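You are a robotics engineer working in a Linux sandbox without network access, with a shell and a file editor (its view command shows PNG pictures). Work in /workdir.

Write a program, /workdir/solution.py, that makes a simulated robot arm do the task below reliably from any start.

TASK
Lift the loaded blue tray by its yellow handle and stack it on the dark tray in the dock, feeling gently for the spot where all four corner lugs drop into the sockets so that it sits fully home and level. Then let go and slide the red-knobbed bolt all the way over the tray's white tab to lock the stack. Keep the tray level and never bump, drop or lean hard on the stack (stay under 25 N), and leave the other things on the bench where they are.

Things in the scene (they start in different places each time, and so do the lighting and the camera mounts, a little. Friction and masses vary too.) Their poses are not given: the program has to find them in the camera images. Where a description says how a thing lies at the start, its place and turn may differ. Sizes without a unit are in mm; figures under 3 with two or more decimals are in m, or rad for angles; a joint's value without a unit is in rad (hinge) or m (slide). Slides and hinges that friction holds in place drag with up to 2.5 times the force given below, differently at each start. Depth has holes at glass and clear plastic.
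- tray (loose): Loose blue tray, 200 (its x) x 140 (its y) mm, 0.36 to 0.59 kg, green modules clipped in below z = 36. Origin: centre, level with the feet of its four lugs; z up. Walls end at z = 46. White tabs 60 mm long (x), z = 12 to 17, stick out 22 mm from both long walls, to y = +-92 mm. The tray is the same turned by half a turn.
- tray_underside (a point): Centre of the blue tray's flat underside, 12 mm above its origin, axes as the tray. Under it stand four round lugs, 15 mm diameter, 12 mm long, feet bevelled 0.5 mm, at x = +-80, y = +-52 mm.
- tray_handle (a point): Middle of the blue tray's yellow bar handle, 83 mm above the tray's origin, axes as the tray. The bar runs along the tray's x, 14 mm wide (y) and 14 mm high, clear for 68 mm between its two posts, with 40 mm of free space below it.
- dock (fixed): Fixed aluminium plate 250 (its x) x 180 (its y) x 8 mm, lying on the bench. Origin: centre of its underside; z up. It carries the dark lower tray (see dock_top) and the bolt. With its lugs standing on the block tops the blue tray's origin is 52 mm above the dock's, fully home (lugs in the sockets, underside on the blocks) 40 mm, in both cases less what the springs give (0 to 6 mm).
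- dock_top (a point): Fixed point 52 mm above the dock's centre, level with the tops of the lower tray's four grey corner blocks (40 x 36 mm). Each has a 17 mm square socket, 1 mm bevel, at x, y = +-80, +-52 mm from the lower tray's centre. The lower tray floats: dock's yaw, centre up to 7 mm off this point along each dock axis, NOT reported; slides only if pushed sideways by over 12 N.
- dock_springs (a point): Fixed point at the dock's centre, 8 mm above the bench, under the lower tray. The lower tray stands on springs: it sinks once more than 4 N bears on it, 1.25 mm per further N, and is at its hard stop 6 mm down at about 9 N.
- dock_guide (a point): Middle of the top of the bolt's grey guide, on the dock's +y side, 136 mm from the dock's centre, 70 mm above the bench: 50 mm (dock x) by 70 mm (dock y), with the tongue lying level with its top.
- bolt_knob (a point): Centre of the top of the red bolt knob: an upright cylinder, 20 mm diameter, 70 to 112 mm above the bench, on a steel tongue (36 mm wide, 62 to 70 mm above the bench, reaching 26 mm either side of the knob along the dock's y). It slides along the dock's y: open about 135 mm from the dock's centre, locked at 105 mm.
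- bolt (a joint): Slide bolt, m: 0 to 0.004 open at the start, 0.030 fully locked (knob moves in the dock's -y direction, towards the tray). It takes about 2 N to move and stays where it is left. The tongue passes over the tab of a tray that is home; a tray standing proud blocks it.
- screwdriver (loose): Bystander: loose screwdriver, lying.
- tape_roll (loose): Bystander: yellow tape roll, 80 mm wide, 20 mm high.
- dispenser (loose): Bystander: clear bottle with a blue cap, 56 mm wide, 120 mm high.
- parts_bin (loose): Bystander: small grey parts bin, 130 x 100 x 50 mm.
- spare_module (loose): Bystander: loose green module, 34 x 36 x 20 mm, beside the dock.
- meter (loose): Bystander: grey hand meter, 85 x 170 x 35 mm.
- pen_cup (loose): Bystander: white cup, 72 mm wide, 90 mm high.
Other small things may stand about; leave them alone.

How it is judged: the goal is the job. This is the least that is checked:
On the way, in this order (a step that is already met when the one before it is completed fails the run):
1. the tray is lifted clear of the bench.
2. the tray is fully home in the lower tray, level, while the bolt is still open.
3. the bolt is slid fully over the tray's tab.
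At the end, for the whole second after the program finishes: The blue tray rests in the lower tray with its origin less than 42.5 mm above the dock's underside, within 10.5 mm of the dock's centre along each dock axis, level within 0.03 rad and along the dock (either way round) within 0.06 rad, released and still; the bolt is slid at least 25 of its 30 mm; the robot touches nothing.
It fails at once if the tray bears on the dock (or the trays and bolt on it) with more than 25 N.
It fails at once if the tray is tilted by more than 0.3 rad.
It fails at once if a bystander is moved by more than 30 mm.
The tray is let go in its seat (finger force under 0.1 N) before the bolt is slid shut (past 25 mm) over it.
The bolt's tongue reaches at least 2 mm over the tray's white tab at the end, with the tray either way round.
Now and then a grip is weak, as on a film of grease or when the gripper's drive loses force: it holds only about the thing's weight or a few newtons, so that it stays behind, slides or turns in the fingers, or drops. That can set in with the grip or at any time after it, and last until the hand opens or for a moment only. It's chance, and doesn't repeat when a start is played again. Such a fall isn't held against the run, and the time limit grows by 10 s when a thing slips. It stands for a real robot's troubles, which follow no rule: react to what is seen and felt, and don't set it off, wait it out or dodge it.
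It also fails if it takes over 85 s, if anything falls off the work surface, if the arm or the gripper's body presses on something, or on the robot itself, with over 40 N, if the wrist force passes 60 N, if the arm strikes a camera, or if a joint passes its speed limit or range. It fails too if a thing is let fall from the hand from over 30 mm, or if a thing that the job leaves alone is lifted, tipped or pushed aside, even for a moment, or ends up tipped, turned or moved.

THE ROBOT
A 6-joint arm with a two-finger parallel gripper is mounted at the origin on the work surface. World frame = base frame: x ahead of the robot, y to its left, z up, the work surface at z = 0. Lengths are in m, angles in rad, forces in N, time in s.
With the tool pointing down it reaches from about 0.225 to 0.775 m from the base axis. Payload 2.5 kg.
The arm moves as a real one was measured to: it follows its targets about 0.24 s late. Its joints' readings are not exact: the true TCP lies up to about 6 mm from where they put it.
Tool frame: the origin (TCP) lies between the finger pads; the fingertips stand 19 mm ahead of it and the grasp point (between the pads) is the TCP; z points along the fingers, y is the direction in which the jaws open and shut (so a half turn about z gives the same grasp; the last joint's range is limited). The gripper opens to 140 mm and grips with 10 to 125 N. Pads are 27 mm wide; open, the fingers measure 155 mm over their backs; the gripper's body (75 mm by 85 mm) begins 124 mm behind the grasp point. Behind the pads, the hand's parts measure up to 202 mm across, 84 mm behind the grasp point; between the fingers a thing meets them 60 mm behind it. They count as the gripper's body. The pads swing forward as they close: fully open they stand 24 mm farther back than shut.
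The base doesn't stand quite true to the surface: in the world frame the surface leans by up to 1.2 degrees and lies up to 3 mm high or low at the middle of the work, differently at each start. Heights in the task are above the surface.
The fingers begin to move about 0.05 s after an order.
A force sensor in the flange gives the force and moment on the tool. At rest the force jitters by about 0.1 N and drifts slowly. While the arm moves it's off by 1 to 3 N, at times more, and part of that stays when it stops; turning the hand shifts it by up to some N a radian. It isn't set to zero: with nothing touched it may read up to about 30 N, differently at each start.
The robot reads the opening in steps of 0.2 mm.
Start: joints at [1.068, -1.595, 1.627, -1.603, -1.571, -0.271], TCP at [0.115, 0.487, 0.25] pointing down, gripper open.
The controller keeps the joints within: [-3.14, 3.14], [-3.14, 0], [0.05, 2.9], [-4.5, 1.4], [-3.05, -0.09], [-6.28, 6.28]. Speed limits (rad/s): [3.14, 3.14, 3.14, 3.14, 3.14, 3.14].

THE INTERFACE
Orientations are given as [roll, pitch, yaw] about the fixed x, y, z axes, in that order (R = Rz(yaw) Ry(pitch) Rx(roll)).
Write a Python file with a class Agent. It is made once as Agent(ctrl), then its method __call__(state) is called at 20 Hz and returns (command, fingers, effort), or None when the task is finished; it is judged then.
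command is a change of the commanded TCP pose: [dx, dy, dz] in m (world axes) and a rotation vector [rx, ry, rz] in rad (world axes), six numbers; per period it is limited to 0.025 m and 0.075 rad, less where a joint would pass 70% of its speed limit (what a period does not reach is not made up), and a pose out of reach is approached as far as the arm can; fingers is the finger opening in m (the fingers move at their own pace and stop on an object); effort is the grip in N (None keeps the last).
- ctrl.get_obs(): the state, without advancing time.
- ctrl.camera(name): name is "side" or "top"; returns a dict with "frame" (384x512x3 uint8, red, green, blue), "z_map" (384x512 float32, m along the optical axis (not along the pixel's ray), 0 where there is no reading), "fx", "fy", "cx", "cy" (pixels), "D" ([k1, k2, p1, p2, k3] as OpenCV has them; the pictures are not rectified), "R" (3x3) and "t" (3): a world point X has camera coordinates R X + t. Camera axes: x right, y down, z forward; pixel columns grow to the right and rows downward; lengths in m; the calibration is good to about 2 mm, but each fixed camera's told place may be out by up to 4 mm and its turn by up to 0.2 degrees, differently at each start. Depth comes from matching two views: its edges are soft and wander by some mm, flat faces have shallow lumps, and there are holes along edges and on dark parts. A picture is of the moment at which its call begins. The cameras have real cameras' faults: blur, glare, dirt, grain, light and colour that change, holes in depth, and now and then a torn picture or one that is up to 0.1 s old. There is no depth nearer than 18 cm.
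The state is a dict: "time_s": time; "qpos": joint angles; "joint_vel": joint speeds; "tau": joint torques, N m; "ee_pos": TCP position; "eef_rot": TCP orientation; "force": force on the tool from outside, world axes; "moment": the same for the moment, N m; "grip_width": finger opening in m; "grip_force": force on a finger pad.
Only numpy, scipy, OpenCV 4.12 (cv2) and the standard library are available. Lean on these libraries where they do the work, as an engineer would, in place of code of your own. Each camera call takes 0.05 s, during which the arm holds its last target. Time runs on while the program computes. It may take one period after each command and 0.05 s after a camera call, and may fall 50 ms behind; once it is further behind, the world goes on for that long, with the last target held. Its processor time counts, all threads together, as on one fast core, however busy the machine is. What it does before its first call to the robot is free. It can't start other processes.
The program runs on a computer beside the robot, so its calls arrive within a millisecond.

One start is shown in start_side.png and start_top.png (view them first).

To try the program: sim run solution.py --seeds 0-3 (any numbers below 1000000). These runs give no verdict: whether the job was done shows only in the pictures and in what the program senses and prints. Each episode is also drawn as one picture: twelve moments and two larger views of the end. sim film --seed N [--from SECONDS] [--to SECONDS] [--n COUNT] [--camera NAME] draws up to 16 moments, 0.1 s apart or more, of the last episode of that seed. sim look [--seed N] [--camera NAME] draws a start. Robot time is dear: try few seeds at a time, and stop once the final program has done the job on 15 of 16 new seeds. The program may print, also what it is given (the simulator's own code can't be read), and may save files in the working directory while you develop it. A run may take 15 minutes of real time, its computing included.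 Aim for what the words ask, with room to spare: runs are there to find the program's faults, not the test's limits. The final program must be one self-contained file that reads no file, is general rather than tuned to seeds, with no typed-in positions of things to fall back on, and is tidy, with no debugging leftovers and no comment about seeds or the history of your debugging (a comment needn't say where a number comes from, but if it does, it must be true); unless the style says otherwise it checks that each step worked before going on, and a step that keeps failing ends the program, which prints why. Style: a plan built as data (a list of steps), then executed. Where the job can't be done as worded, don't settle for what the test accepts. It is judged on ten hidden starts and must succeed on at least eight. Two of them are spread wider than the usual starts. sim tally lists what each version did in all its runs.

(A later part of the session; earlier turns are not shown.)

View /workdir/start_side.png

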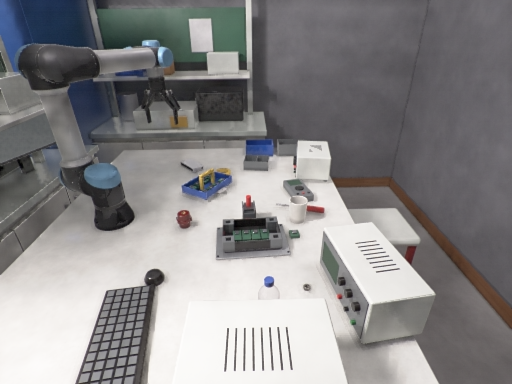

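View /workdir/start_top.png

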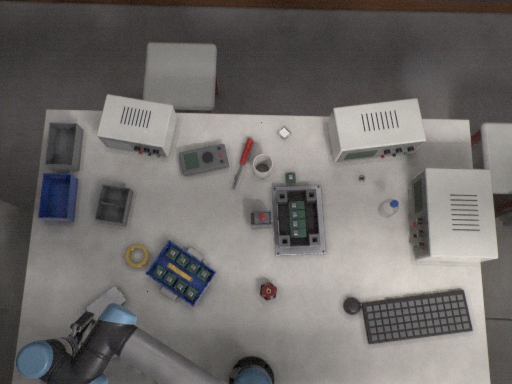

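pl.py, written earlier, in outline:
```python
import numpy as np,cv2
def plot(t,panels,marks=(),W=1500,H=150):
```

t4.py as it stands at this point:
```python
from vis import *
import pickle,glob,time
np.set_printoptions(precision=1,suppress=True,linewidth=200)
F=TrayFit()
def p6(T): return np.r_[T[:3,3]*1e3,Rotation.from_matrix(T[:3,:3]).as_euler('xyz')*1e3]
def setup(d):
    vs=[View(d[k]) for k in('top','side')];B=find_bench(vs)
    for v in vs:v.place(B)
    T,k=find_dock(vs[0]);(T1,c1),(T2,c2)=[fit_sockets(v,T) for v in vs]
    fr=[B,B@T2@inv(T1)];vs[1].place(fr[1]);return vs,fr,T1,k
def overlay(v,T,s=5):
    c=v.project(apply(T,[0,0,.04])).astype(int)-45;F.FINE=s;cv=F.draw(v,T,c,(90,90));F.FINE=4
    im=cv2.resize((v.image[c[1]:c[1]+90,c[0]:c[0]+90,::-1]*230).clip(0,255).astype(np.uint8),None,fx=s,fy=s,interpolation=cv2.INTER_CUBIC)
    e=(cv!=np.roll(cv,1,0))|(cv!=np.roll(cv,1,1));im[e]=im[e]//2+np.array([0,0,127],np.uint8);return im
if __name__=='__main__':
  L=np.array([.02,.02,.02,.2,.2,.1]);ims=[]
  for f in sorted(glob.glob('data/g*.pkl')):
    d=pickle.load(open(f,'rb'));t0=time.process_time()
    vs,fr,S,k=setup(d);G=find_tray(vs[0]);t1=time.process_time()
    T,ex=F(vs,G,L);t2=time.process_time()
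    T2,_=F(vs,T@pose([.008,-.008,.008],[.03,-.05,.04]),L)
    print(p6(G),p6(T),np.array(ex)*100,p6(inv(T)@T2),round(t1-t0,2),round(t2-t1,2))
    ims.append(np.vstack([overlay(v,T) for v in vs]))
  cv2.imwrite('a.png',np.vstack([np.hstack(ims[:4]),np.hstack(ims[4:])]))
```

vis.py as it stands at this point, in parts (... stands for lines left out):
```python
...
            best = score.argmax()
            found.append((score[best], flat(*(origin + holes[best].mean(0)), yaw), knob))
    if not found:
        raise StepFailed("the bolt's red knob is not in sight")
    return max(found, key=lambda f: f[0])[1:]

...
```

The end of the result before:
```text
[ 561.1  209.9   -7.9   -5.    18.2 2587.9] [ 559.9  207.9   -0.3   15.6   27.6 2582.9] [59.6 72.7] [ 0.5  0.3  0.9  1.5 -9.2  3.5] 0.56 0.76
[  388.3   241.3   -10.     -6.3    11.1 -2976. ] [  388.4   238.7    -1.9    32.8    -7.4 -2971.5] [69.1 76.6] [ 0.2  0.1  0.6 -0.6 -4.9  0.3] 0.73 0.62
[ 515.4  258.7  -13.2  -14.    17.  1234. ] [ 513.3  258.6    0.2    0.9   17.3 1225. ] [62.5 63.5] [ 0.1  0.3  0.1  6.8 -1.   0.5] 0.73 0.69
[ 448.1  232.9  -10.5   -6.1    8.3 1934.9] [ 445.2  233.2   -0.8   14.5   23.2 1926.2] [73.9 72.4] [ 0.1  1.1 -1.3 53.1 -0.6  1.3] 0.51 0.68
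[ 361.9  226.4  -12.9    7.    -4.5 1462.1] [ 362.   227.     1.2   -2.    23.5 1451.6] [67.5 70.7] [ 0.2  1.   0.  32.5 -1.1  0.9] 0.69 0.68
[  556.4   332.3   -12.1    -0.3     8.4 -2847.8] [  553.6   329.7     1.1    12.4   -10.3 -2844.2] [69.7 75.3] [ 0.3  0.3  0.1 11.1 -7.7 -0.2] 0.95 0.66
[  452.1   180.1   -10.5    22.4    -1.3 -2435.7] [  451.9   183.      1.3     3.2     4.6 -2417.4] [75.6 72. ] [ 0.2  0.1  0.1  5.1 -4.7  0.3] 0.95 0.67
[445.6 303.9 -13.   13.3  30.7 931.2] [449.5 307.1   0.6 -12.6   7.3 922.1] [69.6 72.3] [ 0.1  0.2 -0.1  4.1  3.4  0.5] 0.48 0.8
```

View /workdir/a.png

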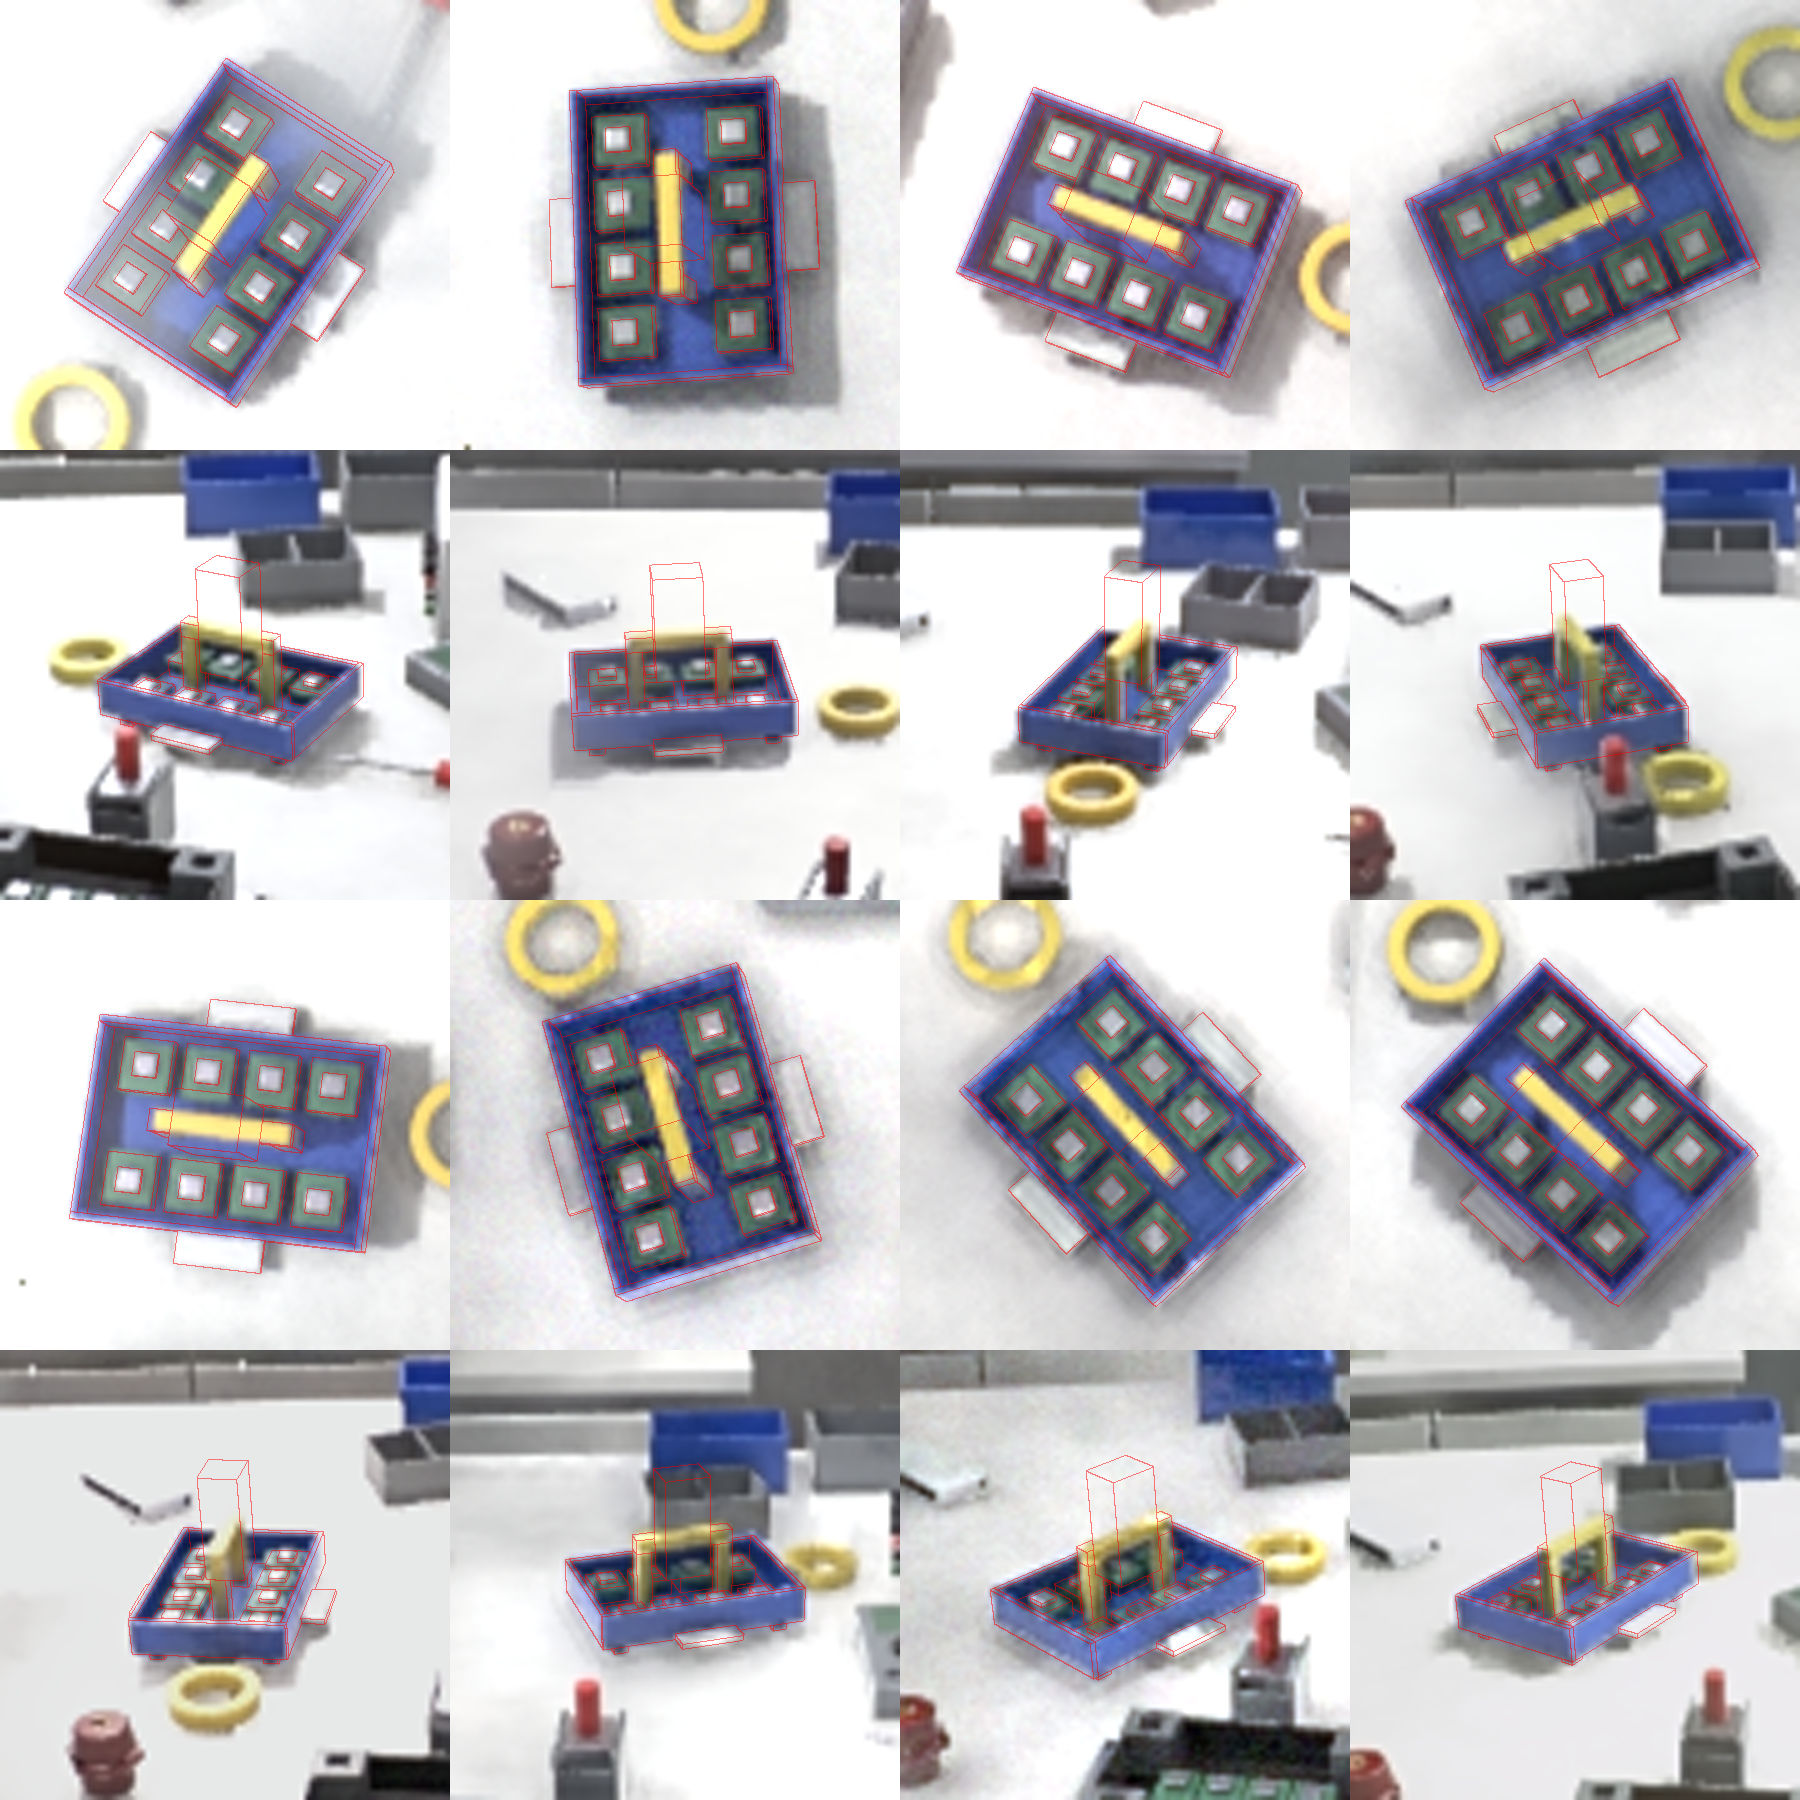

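```bash
cd /workdir; cat > rob.py <<'E'


# ---------------------------------------------------------------- arm

class Slipped(StepFailed):
    """The handle has moved in the fingers or left them."""


class Arm:
    """Motion and touch. The hand's frame is the TCP turned so that its z is up when the fingers point down.

    The methods that take time are generators that yield once per control period.
    """

    FLIP = np.diag([1.0, -1.0, -1.0, 1.0])
    FLANGE = 0.24              # from the TCP to the force sensor
    GRIP = 80.0                # N
    SLIP = 4.0                 # N of change in pad force that means the bar has moved along the pads
    BUMP = 20.0                # N of sudden change in force that stops a free move

    def __init__(self, state):
        self.bench = np.eye(4)
        self.wrenches = deque(maxlen=6)
        self.sense(state)
        self.target = self.pose.copy()
        self.sent = self.pose.copy()
        self.fingers = state["grip_width"]
        self.carrying = False
        self.pad_force = None
        self.tare()

    def sense(self, state):
        self.state = state
        tool = pose(state["ee_pos"], Rotation.from_euler("xyz", state["eef_rot"]).as_rotvec())
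        hand = tool @ self.FLIP
        self.pose = inv(self.bench) @ hand
        self.wrenches.append(np.array([state["force"], state["moment"]]) @ hand[:3, :3])

    def use_bench(self, bench):
        change = inv(bench) @ self.bench
        self.bench, self.pose, self.target = bench, change @ self.pose, change @ self.target

    def command(self):
        goal = self.bench @ self.target
        step = np.r_[goal[:3, 3] - self.sent[:3, 3], turn_between(self.sent, goal)]
        self.sent = goal
        return step, self.fingers, self.GRIP

    def tare(self):
        """Take the present load, and the arm's sag under it, as zero."""
        self.zero = np.mean(list(self.wrenches)[-4:], 0)
        self.sag = inv(self.target) @ self.pose

    def load(self, reach=0.0):
        """Upward force, sideways force and twist on the hand, in its axes, for a touch `reach` below the TCP.

        The sideways force is taken from the moment, which is much the quieter signal.
        """
        recent = np.array(self.wrenches) - self.zero
        moment = recent[-1, 1]
        return recent[-2:, 0, 2].mean(), np.array([-moment[1], moment[0]]) / (self.FLANGE + reach), moment[2]

    def has_bar(self):
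        return 0.006 < self.state["grip_width"] < BAR_WIDTH + 0.004

    def tick(self, periods=1):
        for _ in range(periods):
            yield
            if self.carrying and not self.has_bar():
                raise Slipped("the tray has left the fingers")
            if self.pad_force is not None and abs(self.state["grip_force"] - self.pad_force) > self.SLIP:
                raise Slipped("the grip on the handle is giving way")

    def settle(self):
        yield from self.tick(5)
        for _ in range(12):
            if abs(self.state["joint_vel"]).max() < 0.008:
                break
            yield from self.tick()

    def stop(self):
        """Drop the part of the motion that the lagging arm has not made yet."""
        self.target = self.pose @ inv(self.sag)

    def nudge(self, x=0.0, y=0.0, z=0.0, yaw=0.0):
        self.target = self.target @ flat(x, y, z, yaw)

    def move(self, goal, speed=0.35, settle=True):
        """Go straight to `goal` with a smooth start and end; `speed` is the peak."""
        start = self.target
        shift, turn = goal[:3, 3] - start[:3, 3], turn_between(start, goal)
        periods = int(np.pi / 2 * max(norm(shift) / speed, norm(turn), 0.25) / DT) + 1
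        for share in (1 - np.cos(np.linspace(0, np.pi, periods + 1)[1:])) / 2:
            self.target = pose(start[:3, 3] + share * shift, share * turn)
            self.target[:3, :3] = self.target[:3, :3] @ start[:3, :3]
            yield from self.tick()
            if norm(self.wrenches[-1][0] - self.wrenches[0][0]) > self.BUMP:
                self.stop()
                raise StepFailed("the hand met something on its way")
        if settle:
            yield from self.settle()
            if norm((self.pose - goal)[:3, 3]) > 4 * MM or norm(turn_between(self.pose, goal)) > 0.02:
                self.target, self.sent = self.pose, self.bench @ self.pose
                raise StepFailed("the arm did not arrive")

    def rise(self, z, speed=0.2):
        if z > self.target[2, 3]:
            yield from self.move(flat(0, 0, z - self.target[2, 3]) @ self.target, speed, settle=False)


# ---------------------------------------------------------------- the job

Step = namedtuple("Step", "name resume_at tries")

PLAN = [
    Step("survey", resume_at="survey", tries=4),
    Step("locate_tray", resume_at="locate_tray", tries=4),
    Step("grasp", resume_at="locate_tray", tries=4),
    Step("lift", resume_at="locate_tray", tries=4),
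    Step("carry", resume_at="locate_tray", tries=3),
    Step("align", resume_at="align", tries=3),
    Step("seat", resume_at="align", tries=3),
    Step("release", resume_at="release", tries=2),
    Step("check_stack", resume_at="locate_tray", tries=3),
    Step("slide_bolt", resume_at="check_stack", tries=3),
    Step("check_lock", resume_at="check_stack", tries=3),
]


class Agent:
    GRASP_HEIGHT = 75 * MM     # TCP above the tray's origin, a little below the bar
    JAWS_OPEN = 44 * MM
    CARRY_HEIGHT = 130 * MM    # lugs above the bench; clears the knob and the bystanders
    HOVER_HEIGHT = 72 * MM     # lugs above the bench; the tab still clears the bolt's guide
    TRAVEL_HEIGHT = 0.2        # empty hand, clear of the stack's handle
    FEEL_SPEED = 4 * MM        # per second
    PRESS = 6.0                # N; sinks the lower tray part way, so that it springs up round the lugs
    CAUGHT = 6.0               # N sideways; half of what shifts the lower tray
    SEARCH_PITCH = 2.5 * MM
    SEARCH_RADIUS = 8 * MM
    FINGER = 7.5 * MM          # thickness
    BOLT_STOP = 8.0            # N; more than the bolt's drag

    def __init__(self, ctrl):
        self.ctrl = ctrl
        self.fit_tray = TrayFit()
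        self.arm = None
        self.program = self.execute(PLAN)

    def __call__(self, state):
        if self.arm is None:
            self.arm = Arm(state)
            self.parking = self.arm.pose
        else:
            self.arm.sense(state)
        try:
            next(self.program)
        except StopIteration:
            return None
        return self.arm.command()

    def execute(self, plan):
        """Run the steps in order. A step may name the one to go on with; a failed one resumes as planned."""
        names = [step.name for step in plan]
        failures = dict.fromkeys(names, 0)
        index = 0
        while index < len(plan):
            step = plan[index]
            try:
                following = yield from getattr(self, step.name)()
                index = names.index(following) if following else index + 1
            except StepFailed as failure:
                failures[step.name] += 1
                print(f"{self.arm.state['time_s']:.1f} s, {step.name}: {failure}")
                if failures[step.name] == step.tries:
                    print(f"giving up: {step.name} failed {step.tries} times")
                    return
                index = names.index("locate_tray" if isinstance(failure, Slipped) else step.resume_at)
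        print("the tray is stacked and locked")

    # ---- seeing

    def look(self, frames=5):
        views = [View([self.ctrl.camera(name) for _ in range(frames)]) for name in ("top", "side")]
        for view, frame in zip(views, self.camera_frames):
            view.place(frame)
        return views

    def see_tray(self, views, guess, shift, roll, pitch, yaw):
        """The tray's pose, given a guess and how far that may be off."""
        tray, explained = self.fit_tray(views, guess, np.r_[np.full(3, shift), roll, pitch, yaw])
        if max(explained) < 0.4:
            raise StepFailed("the tray is not to be seen where it should be")
        return tray

    def see_held_tray(self, pitch):
        """Measure how the tray sits in the hand. This also takes up the local errors of arm and cameras."""
        guess = self.arm.pose @ self.in_hand
        tray = self.see_tray(self.look(), guess, 12 * MM, roll=0.004, pitch=pitch, yaw=0.02)
        yield from self.arm.tick()
        self.in_hand = inv(self.arm.pose) @ tray

    def on_dock(self, tray):
        """The tray's pose relative to the block tops."""
        return inv(self.dock) @ facing(tray, self.dock)

    def over_dock(self, tray):
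        relative = self.on_dock(tray)
        return norm(relative[:2, 3]) < 15 * MM and abs(yaw_of(relative)) < 0.15

    def is_home(self, tray):
        return self.over_dock(tray) and tray[2, 3] < HOME + 4 * MM and tilt_of(tray) < 0.06

    # ---- handling

    def held_tray(self):
        return self.arm.pose @ self.in_hand

    def move_tray(self, place, z, speed, settle=True):
        """Bring the held tray, level, to the height z over `place`."""
        goal = facing(at_height(place, z), self.held_tray())
        yield from self.arm.move(goal @ inv(self.in_hand) @ inv(self.arm.sag), speed, settle)

    def park(self):
        """Take the empty hand back to where it hides nothing from the cameras."""
        arm = self.arm
        if norm((arm.target - self.parking)[:3, 3]) > 5 * MM:
            if arm.target[2, 3] < self.TRAVEL_HEIGHT and tilt_of(arm.target) > 0.05:
                yield from arm.move(arm.target @ flat(0, 0, 50 * MM), 0.15, settle=False)
            yield from arm.rise(self.TRAVEL_HEIGHT)
            yield from arm.move(self.parking, 0.45)

    def let_go(self):
        self.arm.carrying, self.arm.pad_force = False, None
        self.arm.fingers = self.JAWS_OPEN
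        yield from self.arm.tick(8)

    def put_down(self):
        """Stop, and set a tray that still hangs in the fingers on the nearer of its last place and the dock."""
        arm = self.arm
        arm.pad_force = None
        arm.stop()
        try:
            yield from arm.settle()
            if not self.supported:
                yield from self.see_held_tray(pitch=0.15)
                held = self.held_tray()
                place = min(self.tray, self.dock, key=lambda p: norm((p - held)[:2, 3]))
                if norm((place - held)[:2, 3]) > 15 * MM:
                    yield from self.move_tray(held, self.CARRY_HEIGHT, 0.1, settle=False)
                    yield from self.move_tray(place, self.CARRY_HEIGHT, 0.25, settle=False)
                yield from self.move_tray(place, min(held[2, 3], place[2, 3] + 10 * MM), 0.12)
                arm.tare()
                yield from self.lower(place[2, 3] - 18 * MM, press=3.0, speed=1.5 * self.FEEL_SPEED)
        except Slipped as failure:
            print(f"{arm.state['time_s']:.1f} s, while putting it down: {failure}")
            arm.stop()
        yield from self.let_go()

    def comply(self):
        """Give way to sideways force and twist on the held tray. Returns the upward force."""
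        up, side, twist = self.arm.load(self.GRASP_HEIGHT)
        give = (side - np.clip(side, -0.7, 0.7)) * 0.35 * MM
        turn = (twist - np.clip(twist, -0.05, 0.05)) * 0.04
        self.arm.nudge(*(np.clip(give, -self.FEEL_SPEED, self.FEEL_SPEED) * DT), yaw=turn * DT)
        return up

    def lower(self, floor, press, speed):
        """Lower the held tray, giving way sideways, until it bears with `press` or is at `floor`."""
        arm = self.arm
        while self.comply() < press:
            if self.held_tray()[2, 3] < floor:
                return False
            arm.nudge(z=-speed * DT)
            yield from arm.tick()
        arm.stop()
        yield from arm.tick(3)
        return True

    def feel_around(self, spiral):
        """Slide the lugs over the blocks until they drop; work a lug that catches alone, or hop it out."""
        arm = self.arm
        for x, y in spiral:
            arm.nudge(x, y)
            yield from arm.tick()
            up, side, _ = arm.load(self.GRASP_HEIGHT)
            if up < self.PRESS / 2:
                arm.stop()
                return
            if up > 1.6 * self.PRESS:
                arm.nudge(z=0.1 * MM)
            if norm(side) > self.CAUGHT:
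                arm.stop()
                break
        else:
            raise StepFailed("the lugs found no sockets")
        for turn in np.diff(0.025 * np.sin(np.linspace(0, 2 * np.pi, 80))):
            arm.nudge(yaw=turn)
            yield from arm.tick()
            if self.comply() < self.PRESS / 2:
                arm.stop()
                return
        yield from arm.move(arm.target @ flat(0, 0, 6 * MM), 0.03, settle=False)
        onward = np.sum([step for _, step in zip(range(15), spiral)], 0) * np.ones(2)
        yield from arm.move(arm.target @ flat(*onward, 0), 0.03)
        arm.tare()

    # ---- steps

    def survey(self):
        """Find the bench, the sockets and the knob, and make the two cameras agree at the sockets."""
        self.camera_frames = [np.eye(4)] * 2
        views = self.look(frames=6)
        yield from self.arm.tick()
        bench = find_bench(views)
        for view in views:
            view.place(bench)
        rough, knob = find_dock(views[0])
        (from_top, top_match), (from_side, side_match) = (fit_sockets(view, rough) for view in views)
        if min(top_match, side_match) < 0.6:
            raise StepFailed("the lower tray's sockets are not clearly seen")
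        across = np.cross(from_side[:3, 3] - views[1].eye, [0, 0, 1])
        across /= norm(across)
        self.dock = pose(across * (across @ (from_side - from_top)[:3, 3]) / 2) @ from_top
        self.camera_frames = [bench @ seen @ inv(self.dock) for seen in (from_top, from_side)]
        self.knob = self.open_knob = apply(inv(from_top), knob)
        self.parking = inv(bench) @ self.arm.bench @ self.parking
        self.arm.use_bench(bench)

    def locate_tray(self):
        if self.arm.carrying:
            yield from self.put_down()
        elif abs(self.arm.fingers - self.JAWS_OPEN) > MM:
            self.arm.fingers = self.JAWS_OPEN
        yield from self.park()
        views = self.look()
        yield from self.arm.tick()
        guess = find_tray(views[0])
        if tilt_of(guess) < 0.08 and guess[2, 3] < 8 * MM:
            guess = at_height(guess, 0)
        leeway = max(0.015, tilt_of(guess) / 3)
        self.tray = self.see_tray(views, guess, 15 * MM, roll=leeway, pitch=leeway, yaw=0.1)
        if tilt_of(self.tray) < 0.04:
            self.tray = at_height(self.tray, self.tray[2, 3])
        if self.is_home(self.tray):
            return "check_stack"

    def grasp(self):
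        """Close on the bar, moving the hand over to it as soon as one finger touches."""
        arm = self.arm
        self.tray = facing(self.tray, arm.pose)
        grip = self.tray @ flat(0, 0, self.GRASP_HEIGHT)
        yield from arm.move(grip @ flat(0, 0, 75 * MM), settle=False)
        yield from arm.move(grip, 0.12)
        arm.tare()
        for arm.fingers in np.arange(self.JAWS_OPEN - 4 * MM, BAR_WIDTH + 2 * MM, -1.2 * MM):
            yield from arm.tick()
            side = arm.load()[1][1]
            if abs(side) > 0.8:
                arm.fingers = arm.state["grip_width"]
                arm.nudge(y=np.sign(side) * (arm.fingers - BAR_WIDTH) / 2)
                yield from arm.tick(7)
                break
        arm.fingers = 0.0
        yield from arm.tick(7)
        if not arm.has_bar() or arm.state["grip_force"] < 0.7 * arm.GRIP:
            yield from self.let_go()
            raise StepFailed("no firm grip on the handle")
        self.in_hand = inv(arm.target) @ pose((arm.target - grip)[:3, 3]) @ self.tray
        arm.carrying, arm.pad_force, self.supported = True, arm.state["grip_force"], False

    def lift(self):
        height = self.HOVER_HEIGHT if self.over_dock(self.tray) else self.CARRY_HEIGHT
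        yield from self.move_tray(self.held_tray(), height, 0.16, settle=False)

    def carry(self):
        if not self.over_dock(self.tray):
            yield from self.move_tray(self.dock, self.CARRY_HEIGHT, 0.32, settle=False)

    def align(self):
        """Hover over the dock and measure the tray against the sockets."""
        self.supported = False
        for pitch in (0.01, 0.05, 0.05):
            yield from self.move_tray(self.dock, self.HOVER_HEIGHT, 0.1)
            yield from self.see_held_tray(pitch)
            if tilt_of(self.held_tray()) < 0.025:
                return
        raise StepFailed("the tray does not hang level")

    def seat(self):
        """Lower the tray by touch, and feel for the sockets for as long as it stands proud."""
        arm = self.arm
        arm.tare()
        yield from self.move_tray(self.dock, BLOCK_TOP + 9 * MM, 0.03)
        arm.tare()
        length = np.arange(0, np.pi * self.SEARCH_RADIUS ** 2 / self.SEARCH_PITCH, self.FEEL_SPEED * DT)
        radius = np.sqrt(length * self.SEARCH_PITCH / np.pi)
        angle = 2 * np.pi * radius / self.SEARCH_PITCH
        spiral = iter(np.diff(radius[:, None] * np.c_[np.cos(angle), np.sin(angle)], axis=0))
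        self.supported = True
        while True:
            if not (yield from self.lower(HOME - 10 * MM, self.PRESS, self.FEEL_SPEED)):
                raise Slipped("the hand sinks but the tray takes no load")
            if self.held_tray()[2, 3] < HOME + 2.5 * MM:
                return
            yield from self.feel_around(spiral)

    def release(self):
        for _ in range(6):
            self.comply()
            yield from self.arm.tick()
        self.tray = self.held_tray()
        yield from self.let_go()
        if self.arm.state["grip_force"] > 0.1 or self.arm.has_bar():
            raise StepFailed("the fingers have not let go")

    def behind_knob(self, z):
        """The hand's pose with the shut fingers a little way outside the knob."""
        x, y = self.knob[0], self.knob[1] + KNOB_RADIUS + self.FINGER + 12 * MM
        return facing(self.dock @ flat(x, y, z - BLOCK_TOP), self.arm.pose)

    def check_stack(self):
        yield from self.arm.rise(self.TRAVEL_HEIGHT - 30 * MM)
        yield from self.arm.move(self.behind_knob(self.TRAVEL_HEIGHT))
        guess = at_height(self.dock, (HOME + BLOCK_TOP) / 2)
        self.tray = self.see_tray(self.look(), guess, 12 * MM, roll=0.01, pitch=0.03, yaw=0.02)
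        yield from self.arm.tick()
        if not self.is_home(self.tray):
            raise StepFailed("the tray is not fully home")

    def slide_bolt(self):
        """Push the knob with the back of the shut fingers until the bolt is felt to reach its stop."""
        arm = self.arm
        arm.fingers = 0.0
        start = self.behind_knob(KNOB_TOP - 3 * MM)
        yield from arm.move(start, 0.12)
        arm.tare()
        inward = -np.sign(start[:3, 1] @ self.dock[:3, 1])
        drag, touched = 0.0, None
        while drag < self.BOLT_STOP:
            travel = norm((arm.target - start)[:2, 3])
            if travel > 60 * MM:
                break
            if touched is None and drag > 0.7:
                touched = norm((arm.pose - start)[:2, 3])
            to_go = self.knob[1] - self.open_knob[1] + 24 * MM - (travel - (touched or travel))
            speed = self.FEEL_SPEED * (3 if to_go > 0 else 1)
            arm.nudge(y=inward * speed * DT)
            yield from arm.tick()
            drag = -inward * arm.load()[1][1]
        arm.stop()
        yield from arm.move(arm.target @ flat(0, -inward * 6 * MM, 0), 0.04, settle=False)
        yield from arm.rise(self.TRAVEL_HEIGHT)
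        if drag < self.BOLT_STOP:
            raise StepFailed("the bolt's stop was not felt")

    def check_lock(self):
        yield from self.park()
        views = self.look()
        yield from self.arm.tick()
        knobs = [apply(inv(self.dock), knob) for knob in find_knobs(views[0])]
        knobs = [knob for knob in knobs if norm(knob - self.open_knob) < 45 * MM]
        if not knobs:
            raise StepFailed("the bolt's red knob is not in sight")
        self.knob = knobs[0]
        self.tray = self.see_tray(views, self.tray, 8 * MM, roll=0.01, pitch=0.01, yaw=0.02)
        if not self.is_home(self.tray):
            raise StepFailed("the tray is not fully home")
        slid = self.open_knob[1] - self.knob[1]
        if slid < 24 * MM:
            raise StepFailed(f"the bolt has moved only {slid / MM:.0f} mm")
E
cat > devtail.py <<'E'

import pickle,time
np.set_printoptions(precision=1,suppress=True,linewidth=200)
def p6(T): return np.r_[T[:3,3]*1e3,Rotation.from_matrix(T[:3,:3]).as_euler('xyz')*1e3]
Base=Agent
class Agent(Base):
    def __init__(s,c):
        super().__init__(c);s.log=[];s.ph='';s.nl=0;s.id=None;s.meta={}
        for n in [st.name for st in PLAN]+['put_down','feel_around']:
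            setattr(s,n,s.wrap(n,getattr(s,n)))
    def wrap(s,n,f):
        def g(*a):
            s.ph=n;t=s.arm.state['time_s']
            if n=='seat' and INJECT is not None and 'inj' not in s.meta:
                s.meta['inj']=1;s.in_hand=s.in_hand@flat(*INJECT)
            r=yield from f(*a)
            x=''
            if n=='survey': x=p6(s.dock),s.knob*1e3
            if n=='locate_tray': x=p6(s.tray)
            if n=='grasp': x=p6(s.in_hand)
            if n in('align','seat','feel_around'): x=p6(s.on_dock(s.held_tray())),p6(s.in_hand)
            if n in('check_stack','check_lock'): x=p6(s.on_dock(s.tray)),(s.open_knob-s.knob)*1e3
            print('  %5.1f-%5.1f %s'%(t,s.arm.state['time_s'],n),*(x if isinstance(x,tuple) else [x]))
            if n=='seat' and PROBE: yield from s.probe()
            return r
        return g
    def probe(s):
        a=s.arm;s.ph='probe';yield from a.move(a.target@flat(0,0,.005),.03)
        for rep,(i,st,th) in enumerate(((0,.12e-3,1.5),(1,.12e-3,1.5),(3,.0015,.1),(0,.12e-3,1.5),(1,.12e-3,1.5))):
            ends=[];T0=a.target
            for sg in(1,-1):
                while True:
                    d=np.zeros(4);d[i]=sg*st;a.nudge(*d);yield from a.tick()
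                    u,sd,tw=a.load(.075)
                    if -sg*np.r_[sd,0,tw][i]>th:break
                R=inv(T0@a.sag)@a.pose;ends.append(np.r_[R[:3,3],yaw_of(R)][i]);a.stop()
            d=np.zeros(4);d[i]=np.mean(ends);a.target=T0@flat(*d);yield from a.tick(8)
            s.meta.setdefault('ends',[]).append(np.array(ends)*1e3)
        print('   probe',*s.meta['ends'],'\n   vision error',p6(s.on_dock(s.held_tray())));s.meta['centre']=a.pose
        yield from s.lower(.03,6,.004);s.meta['home']=a.pose;print('   home',p6(s.on_dock(s.held_tray())))
    def look(s,frames=5):
        v=super().look(frames)
        if s.id is None: s.id=int(abs(v[0].told[0,3])*1e6)%100000;print('id',s.id)
        d=[dict(rgb=x.rgb.astype(np.float16),depth=x.depth.astype(np.float32),K=x.K,D=x.D,told=x.told) for x in v]
        pickle.dump(dict(v=d,ph=s.ph,pose=s.arm.pose,fr=s.camera_frames,dock=getattr(s,'dock',None),in_hand=getattr(s,'in_hand',None)),open('/workdir/data/L%d_%d.pkl'%(s.id,s.nl),'wb'));s.nl+=1
        return v
    def __call__(s,st):
        r=super().__call__(st)
        s.log.append(dict(st,cmd=s.arm.sent.copy(),ph=s.ph))
        if r is None or len(s.log)%100==0: pickle.dump((s.log,s.meta),open('/workdir/data/log%d.pkl'%s.id,'wb'))
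        return r
E
cat > mk.sh <<'E'
cat vis.py rob.py > solution.py
(cat solution.py; echo "PROBE=${1:-0};INJECT=${2:-None}"; cat devtail.py) > dev.py
E
rm data/e???.pkl; sh mk.sh 1; sim run dev.py --seeds 0-3
```

```text
seed 0: ran (52.18 s, 1.53 s of it while the program computed)
  peaks (forces smoothed over 0.04 s; joint_speed as a share of its limit): {'wrist_N': 7.74, 'joint_speed': 0.65}
  printed:
    id 15497
        0.0-  0.7 survey [ 438.2 -137.8   52.     0.     0.  -289.8] [ -0.5 125.7  56. ]
        0.7-  1.4 locate_tray [ 559.6  208.6    1.4    0.     0.  2586.4]
        1.4-  7.3 grasp [ -0.   0. -75.   0.   0.  -0.]
        7.3-  8.6 lift 
        8.6- 10.4 carry 
       10.4- 12.7 align [-2.7 -1.6 19.2  1.1  0.  -8.7] [  2.3   1.7 -75.1  -0.7   1.1  -8.7]
       12.7- 19.8 seat [  0.3  -0.  -14.   -0.2  -1.    0.1] [  2.3   1.7 -75.1  -0.7   1.1  -8.7]
       probe [ 1.2 -1.8] [ 2.1 -1. ] [ 20. -16.] [ 1.5 -1.5] [ 1.6 -1.5] 
       vision error [ 0.6 -0.2 -9.  -0.2 -0.9  2.3]
       home [  0.9  -0.5 -13.8  -0.4  -1.9   2.5]
       36.7- 37.4 release 
       37.4- 40.1 check_stack [  0.2  -0.7 -12.6  -3.3  -3.1  -3.6] [0. 0. 0.]
       40.1- 46.9 slide_bolt 
       46.9- 50.5 check_lock [  0.6  -0.4 -12.8  -4.7  -1.   -3.6] [ 0.  26.8  0. ]
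    the tray is stacked and locked
seed 1: ran (54.38 s, 1.72 s of it while the program computed)
  peaks (forces smoothed over 0.04 s; joint_speed as a share of its limit): {'wrist_N': 9.61, 'joint_speed': 0.56}
  printed:
    id 66178
        0.0-  0.7 survey [ 528.8 -151.7   52.     0.     0.   270. ] [ -1.6 138.6  56. ]
        0.7-  1.4 locate_tray [ 446.   233.5   -0.8    0.     0.  1926.6]
        1.4-  6.4 grasp [ -0.   0. -75.   0.   0.   0.]
        6.4-  7.7 lift 
        7.7- 10.1 carry 
       10.1- 12.5 align [  1.4   5.5  19.    0.1   0.6 -13. ] [ -1.7  -5.3 -75.3   0.8   0.2 -13. ]
       12.5- 19.7 seat [  0.3  -1.  -14.5  -1.   -0.9  -1.5] [ -1.7  -5.3 -75.3   0.8   0.2 -13. ]
       probe [ 2.  -1.1] [ 2.9 -0.1] [ 15.9 -19.8] [ 1.5 -1.6] [ 1.5 -1.5] 
       vision error [-0.2 -2.2 -9.5 -0.8 -0.9 -3. ]
       home [  0.1  -2.8 -14.4  -1.8  -1.8  -2.9]
       37.1- 37.8 release 
       37.8- 40.6 check_stack [  0.6  -2.2 -12.2  -6.2  -5.5  -3.4] [0. 0. 0.]
       40.6- 48.2 slide_bolt 
       48.2- 52.6 check_lock [  0.6  -2.9 -12.3 -12.6  -5.3  -2.3] [-1.2 27.7  0. ]
    the tray is stacked and locked
seed 2: ran (53.26 s, 2.01 s of it while the program computed)
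  peaks (forces smoothed over 0.04 s; joint_speed as a share of its limit): {'wrist_N': 7.76, 'joint_speed': 0.39}
  printed:
    id 5432
        0.0-  0.7 survey [ 502.  -277.1   52.     0.     0.  -245.6] [  2.6 130.6  56. ]
        0.7-  1.5 locate_tray [  390.3   239.4    -1.1     0.      0.  -2971.5]
        1.5-  6.6 grasp [  0.   0. -75.   0.   0.  -0.]
        6.6-  7.9 lift 
        7.9- 10.5 carry 
       10.5- 12.9 align [ -2.6   1.1  19.2  -0.5   6.2 -11.9] [ -2.3   0.9 -75.1  -1.    5.1 -11.8]
       12.9- 20.4 seat [  0.4  -0.  -15.4  -0.5  -1.1   0.1] [ -2.3   0.9 -75.1  -1.    5.1 -11.8]
       probe [ 1.1 -1.9] [ 1.3 -1.8] [ 18.6 -17.5] [ 1.6 -1.5] [ 1.5 -1.6] 
       vision error [  0.   -0.7 -10.4  -0.5  -1.2   0.9]
       home [  0.4  -0.4 -14.8  -1.   -2.2   0.9]
       36.9- 37.6 release 
       37.6- 40.4 check_stack [ -0.5  -0.8 -12.9  -7.7   2.   -5.7] [0. 0. 0.]
       40.4- 47.8 slide_bolt 
       47.8- 51.5 check_lock [  0.   -1.4 -12.6 -12.7   4.4  -3.9] [-0.5 27.9  0. ]
    the tray is stacked and locked
seed 3: ran (52.72 s, 1.67 s of it while the program computed)
  peaks (forces smoothed over 0.04 s; joint_speed as a share of its limit): {'wrist_N': 8.02, 'joint_speed': 0.41}
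  printed:
    id 14129
        0.0-  0.7 survey [ 466.9 -239.4   52.     0.     0.    50.4] [ -3.6 138.9  56. ]
        0.7-  1.5 locate_tray [ 516.   259.3    0.1    0.     0.  1225. ]
        1.5-  7.2 grasp [  0.   0. -75.   0.   0.  -0.]
        7.2-  8.4 lift 
        8.4- 10.9 carry 
       10.9- 13.2 align [  5.1  -3.8  20.7   0.   -2.9 -11.1] [  5.4  -4.1 -73.5  -0.8  -3.8 -11.1]
       13.2- 20.4 seat [  0.1  -0.1 -13.8  -0.7  -0.7   0.1] [  5.4  -4.1 -73.5  -0.8  -3.8 -11.1]
       probe [ 1.2 -1.9] [ 0.8 -2.4] [ 17. -19.] [ 1.5 -1.6] [ 1.5 -1.6] 
       vision error [-0.4 -1.2 -8.7 -0.6 -0.5 -0.7]
       home [ -0.3  -1.  -14.5  -1.3  -1.2  -0.6]
       37.0- 37.7 release 
       37.7- 40.5 check_stack [  0.1  -0.5 -12.8  -7.6  -7.6   1. ] [0. 0. 0.]
       40.5- 47.6 slide_bolt 
       47.6- 51.1 check_lock [  0.1  -0.7 -13.1  -9.8  -5.4   0.9] [ 0.3 28.5  0. ]
    the tray is stacked and locked
seed 0 drawn, picture: /workdir/pics/film_15_0.png
seed 1 drawn, picture: /workdir/pics/film_15_1.png
seed 2 drawn, picture: /workdir/pics/film_15_2.png
seed 3 drawn, picture: /workdir/pics/film_15_3.png
4 run
```

View /workdir/pics/film_15_1.png

```bash
cd /workdir; cat > lp.py <<'E'
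from pl import *
import pickle,sys
a=sys.argv[1:]
cv2.imwrite('a.png',np.vstack([logplot(pickle.load(open('data/log%s.pkl'%a[i],'rb'))[0],float(a[i+1]),float(a[i+2])) for i in range(0,len(a),3)]))
E
python3 lp.py 66178 4 21 66178 36 49
cat > t5.py <<'E'
from t4 import *
def load(f):
    d=pickle.load(open(f,'rb'));vs=[]
    for x,fr in zip(d['v'],d['fr']):
        v=View.__new__(View);v.__dict__.update(x);v.rgb=v.rgb.astype(np.float32)
        v.rays=v.unproject(np.stack(np.meshgrid(np.arange(512),np.arange(384)),-1));v.place(fr);vs.append(v)
    return vs,d
def truth(i):
    vs,d=load('data/L%d_2.pkl'%i);log,m=pickle.load(open('data/log%d.pkl'%i,'rb'))
    H=m['centre'].copy();dk=facing(d['dock'],H);c=inv(H)@at_height(dk,(m['centre']-m['home'])[2,3]+.038)
    return vs,d,d['pose']@c
if __name__=='__main__':
  ims=[]
  for i in (15497,66178,5432,14129):
    vs,d,T=truth(i);ims.append(np.vstack([overlay(v,T) for v in vs]))
  cv2.imwrite('b.png',np.hstack(ims))
E
python3 t5.py
```

View /workdir/a.png

View /workdir/b.png

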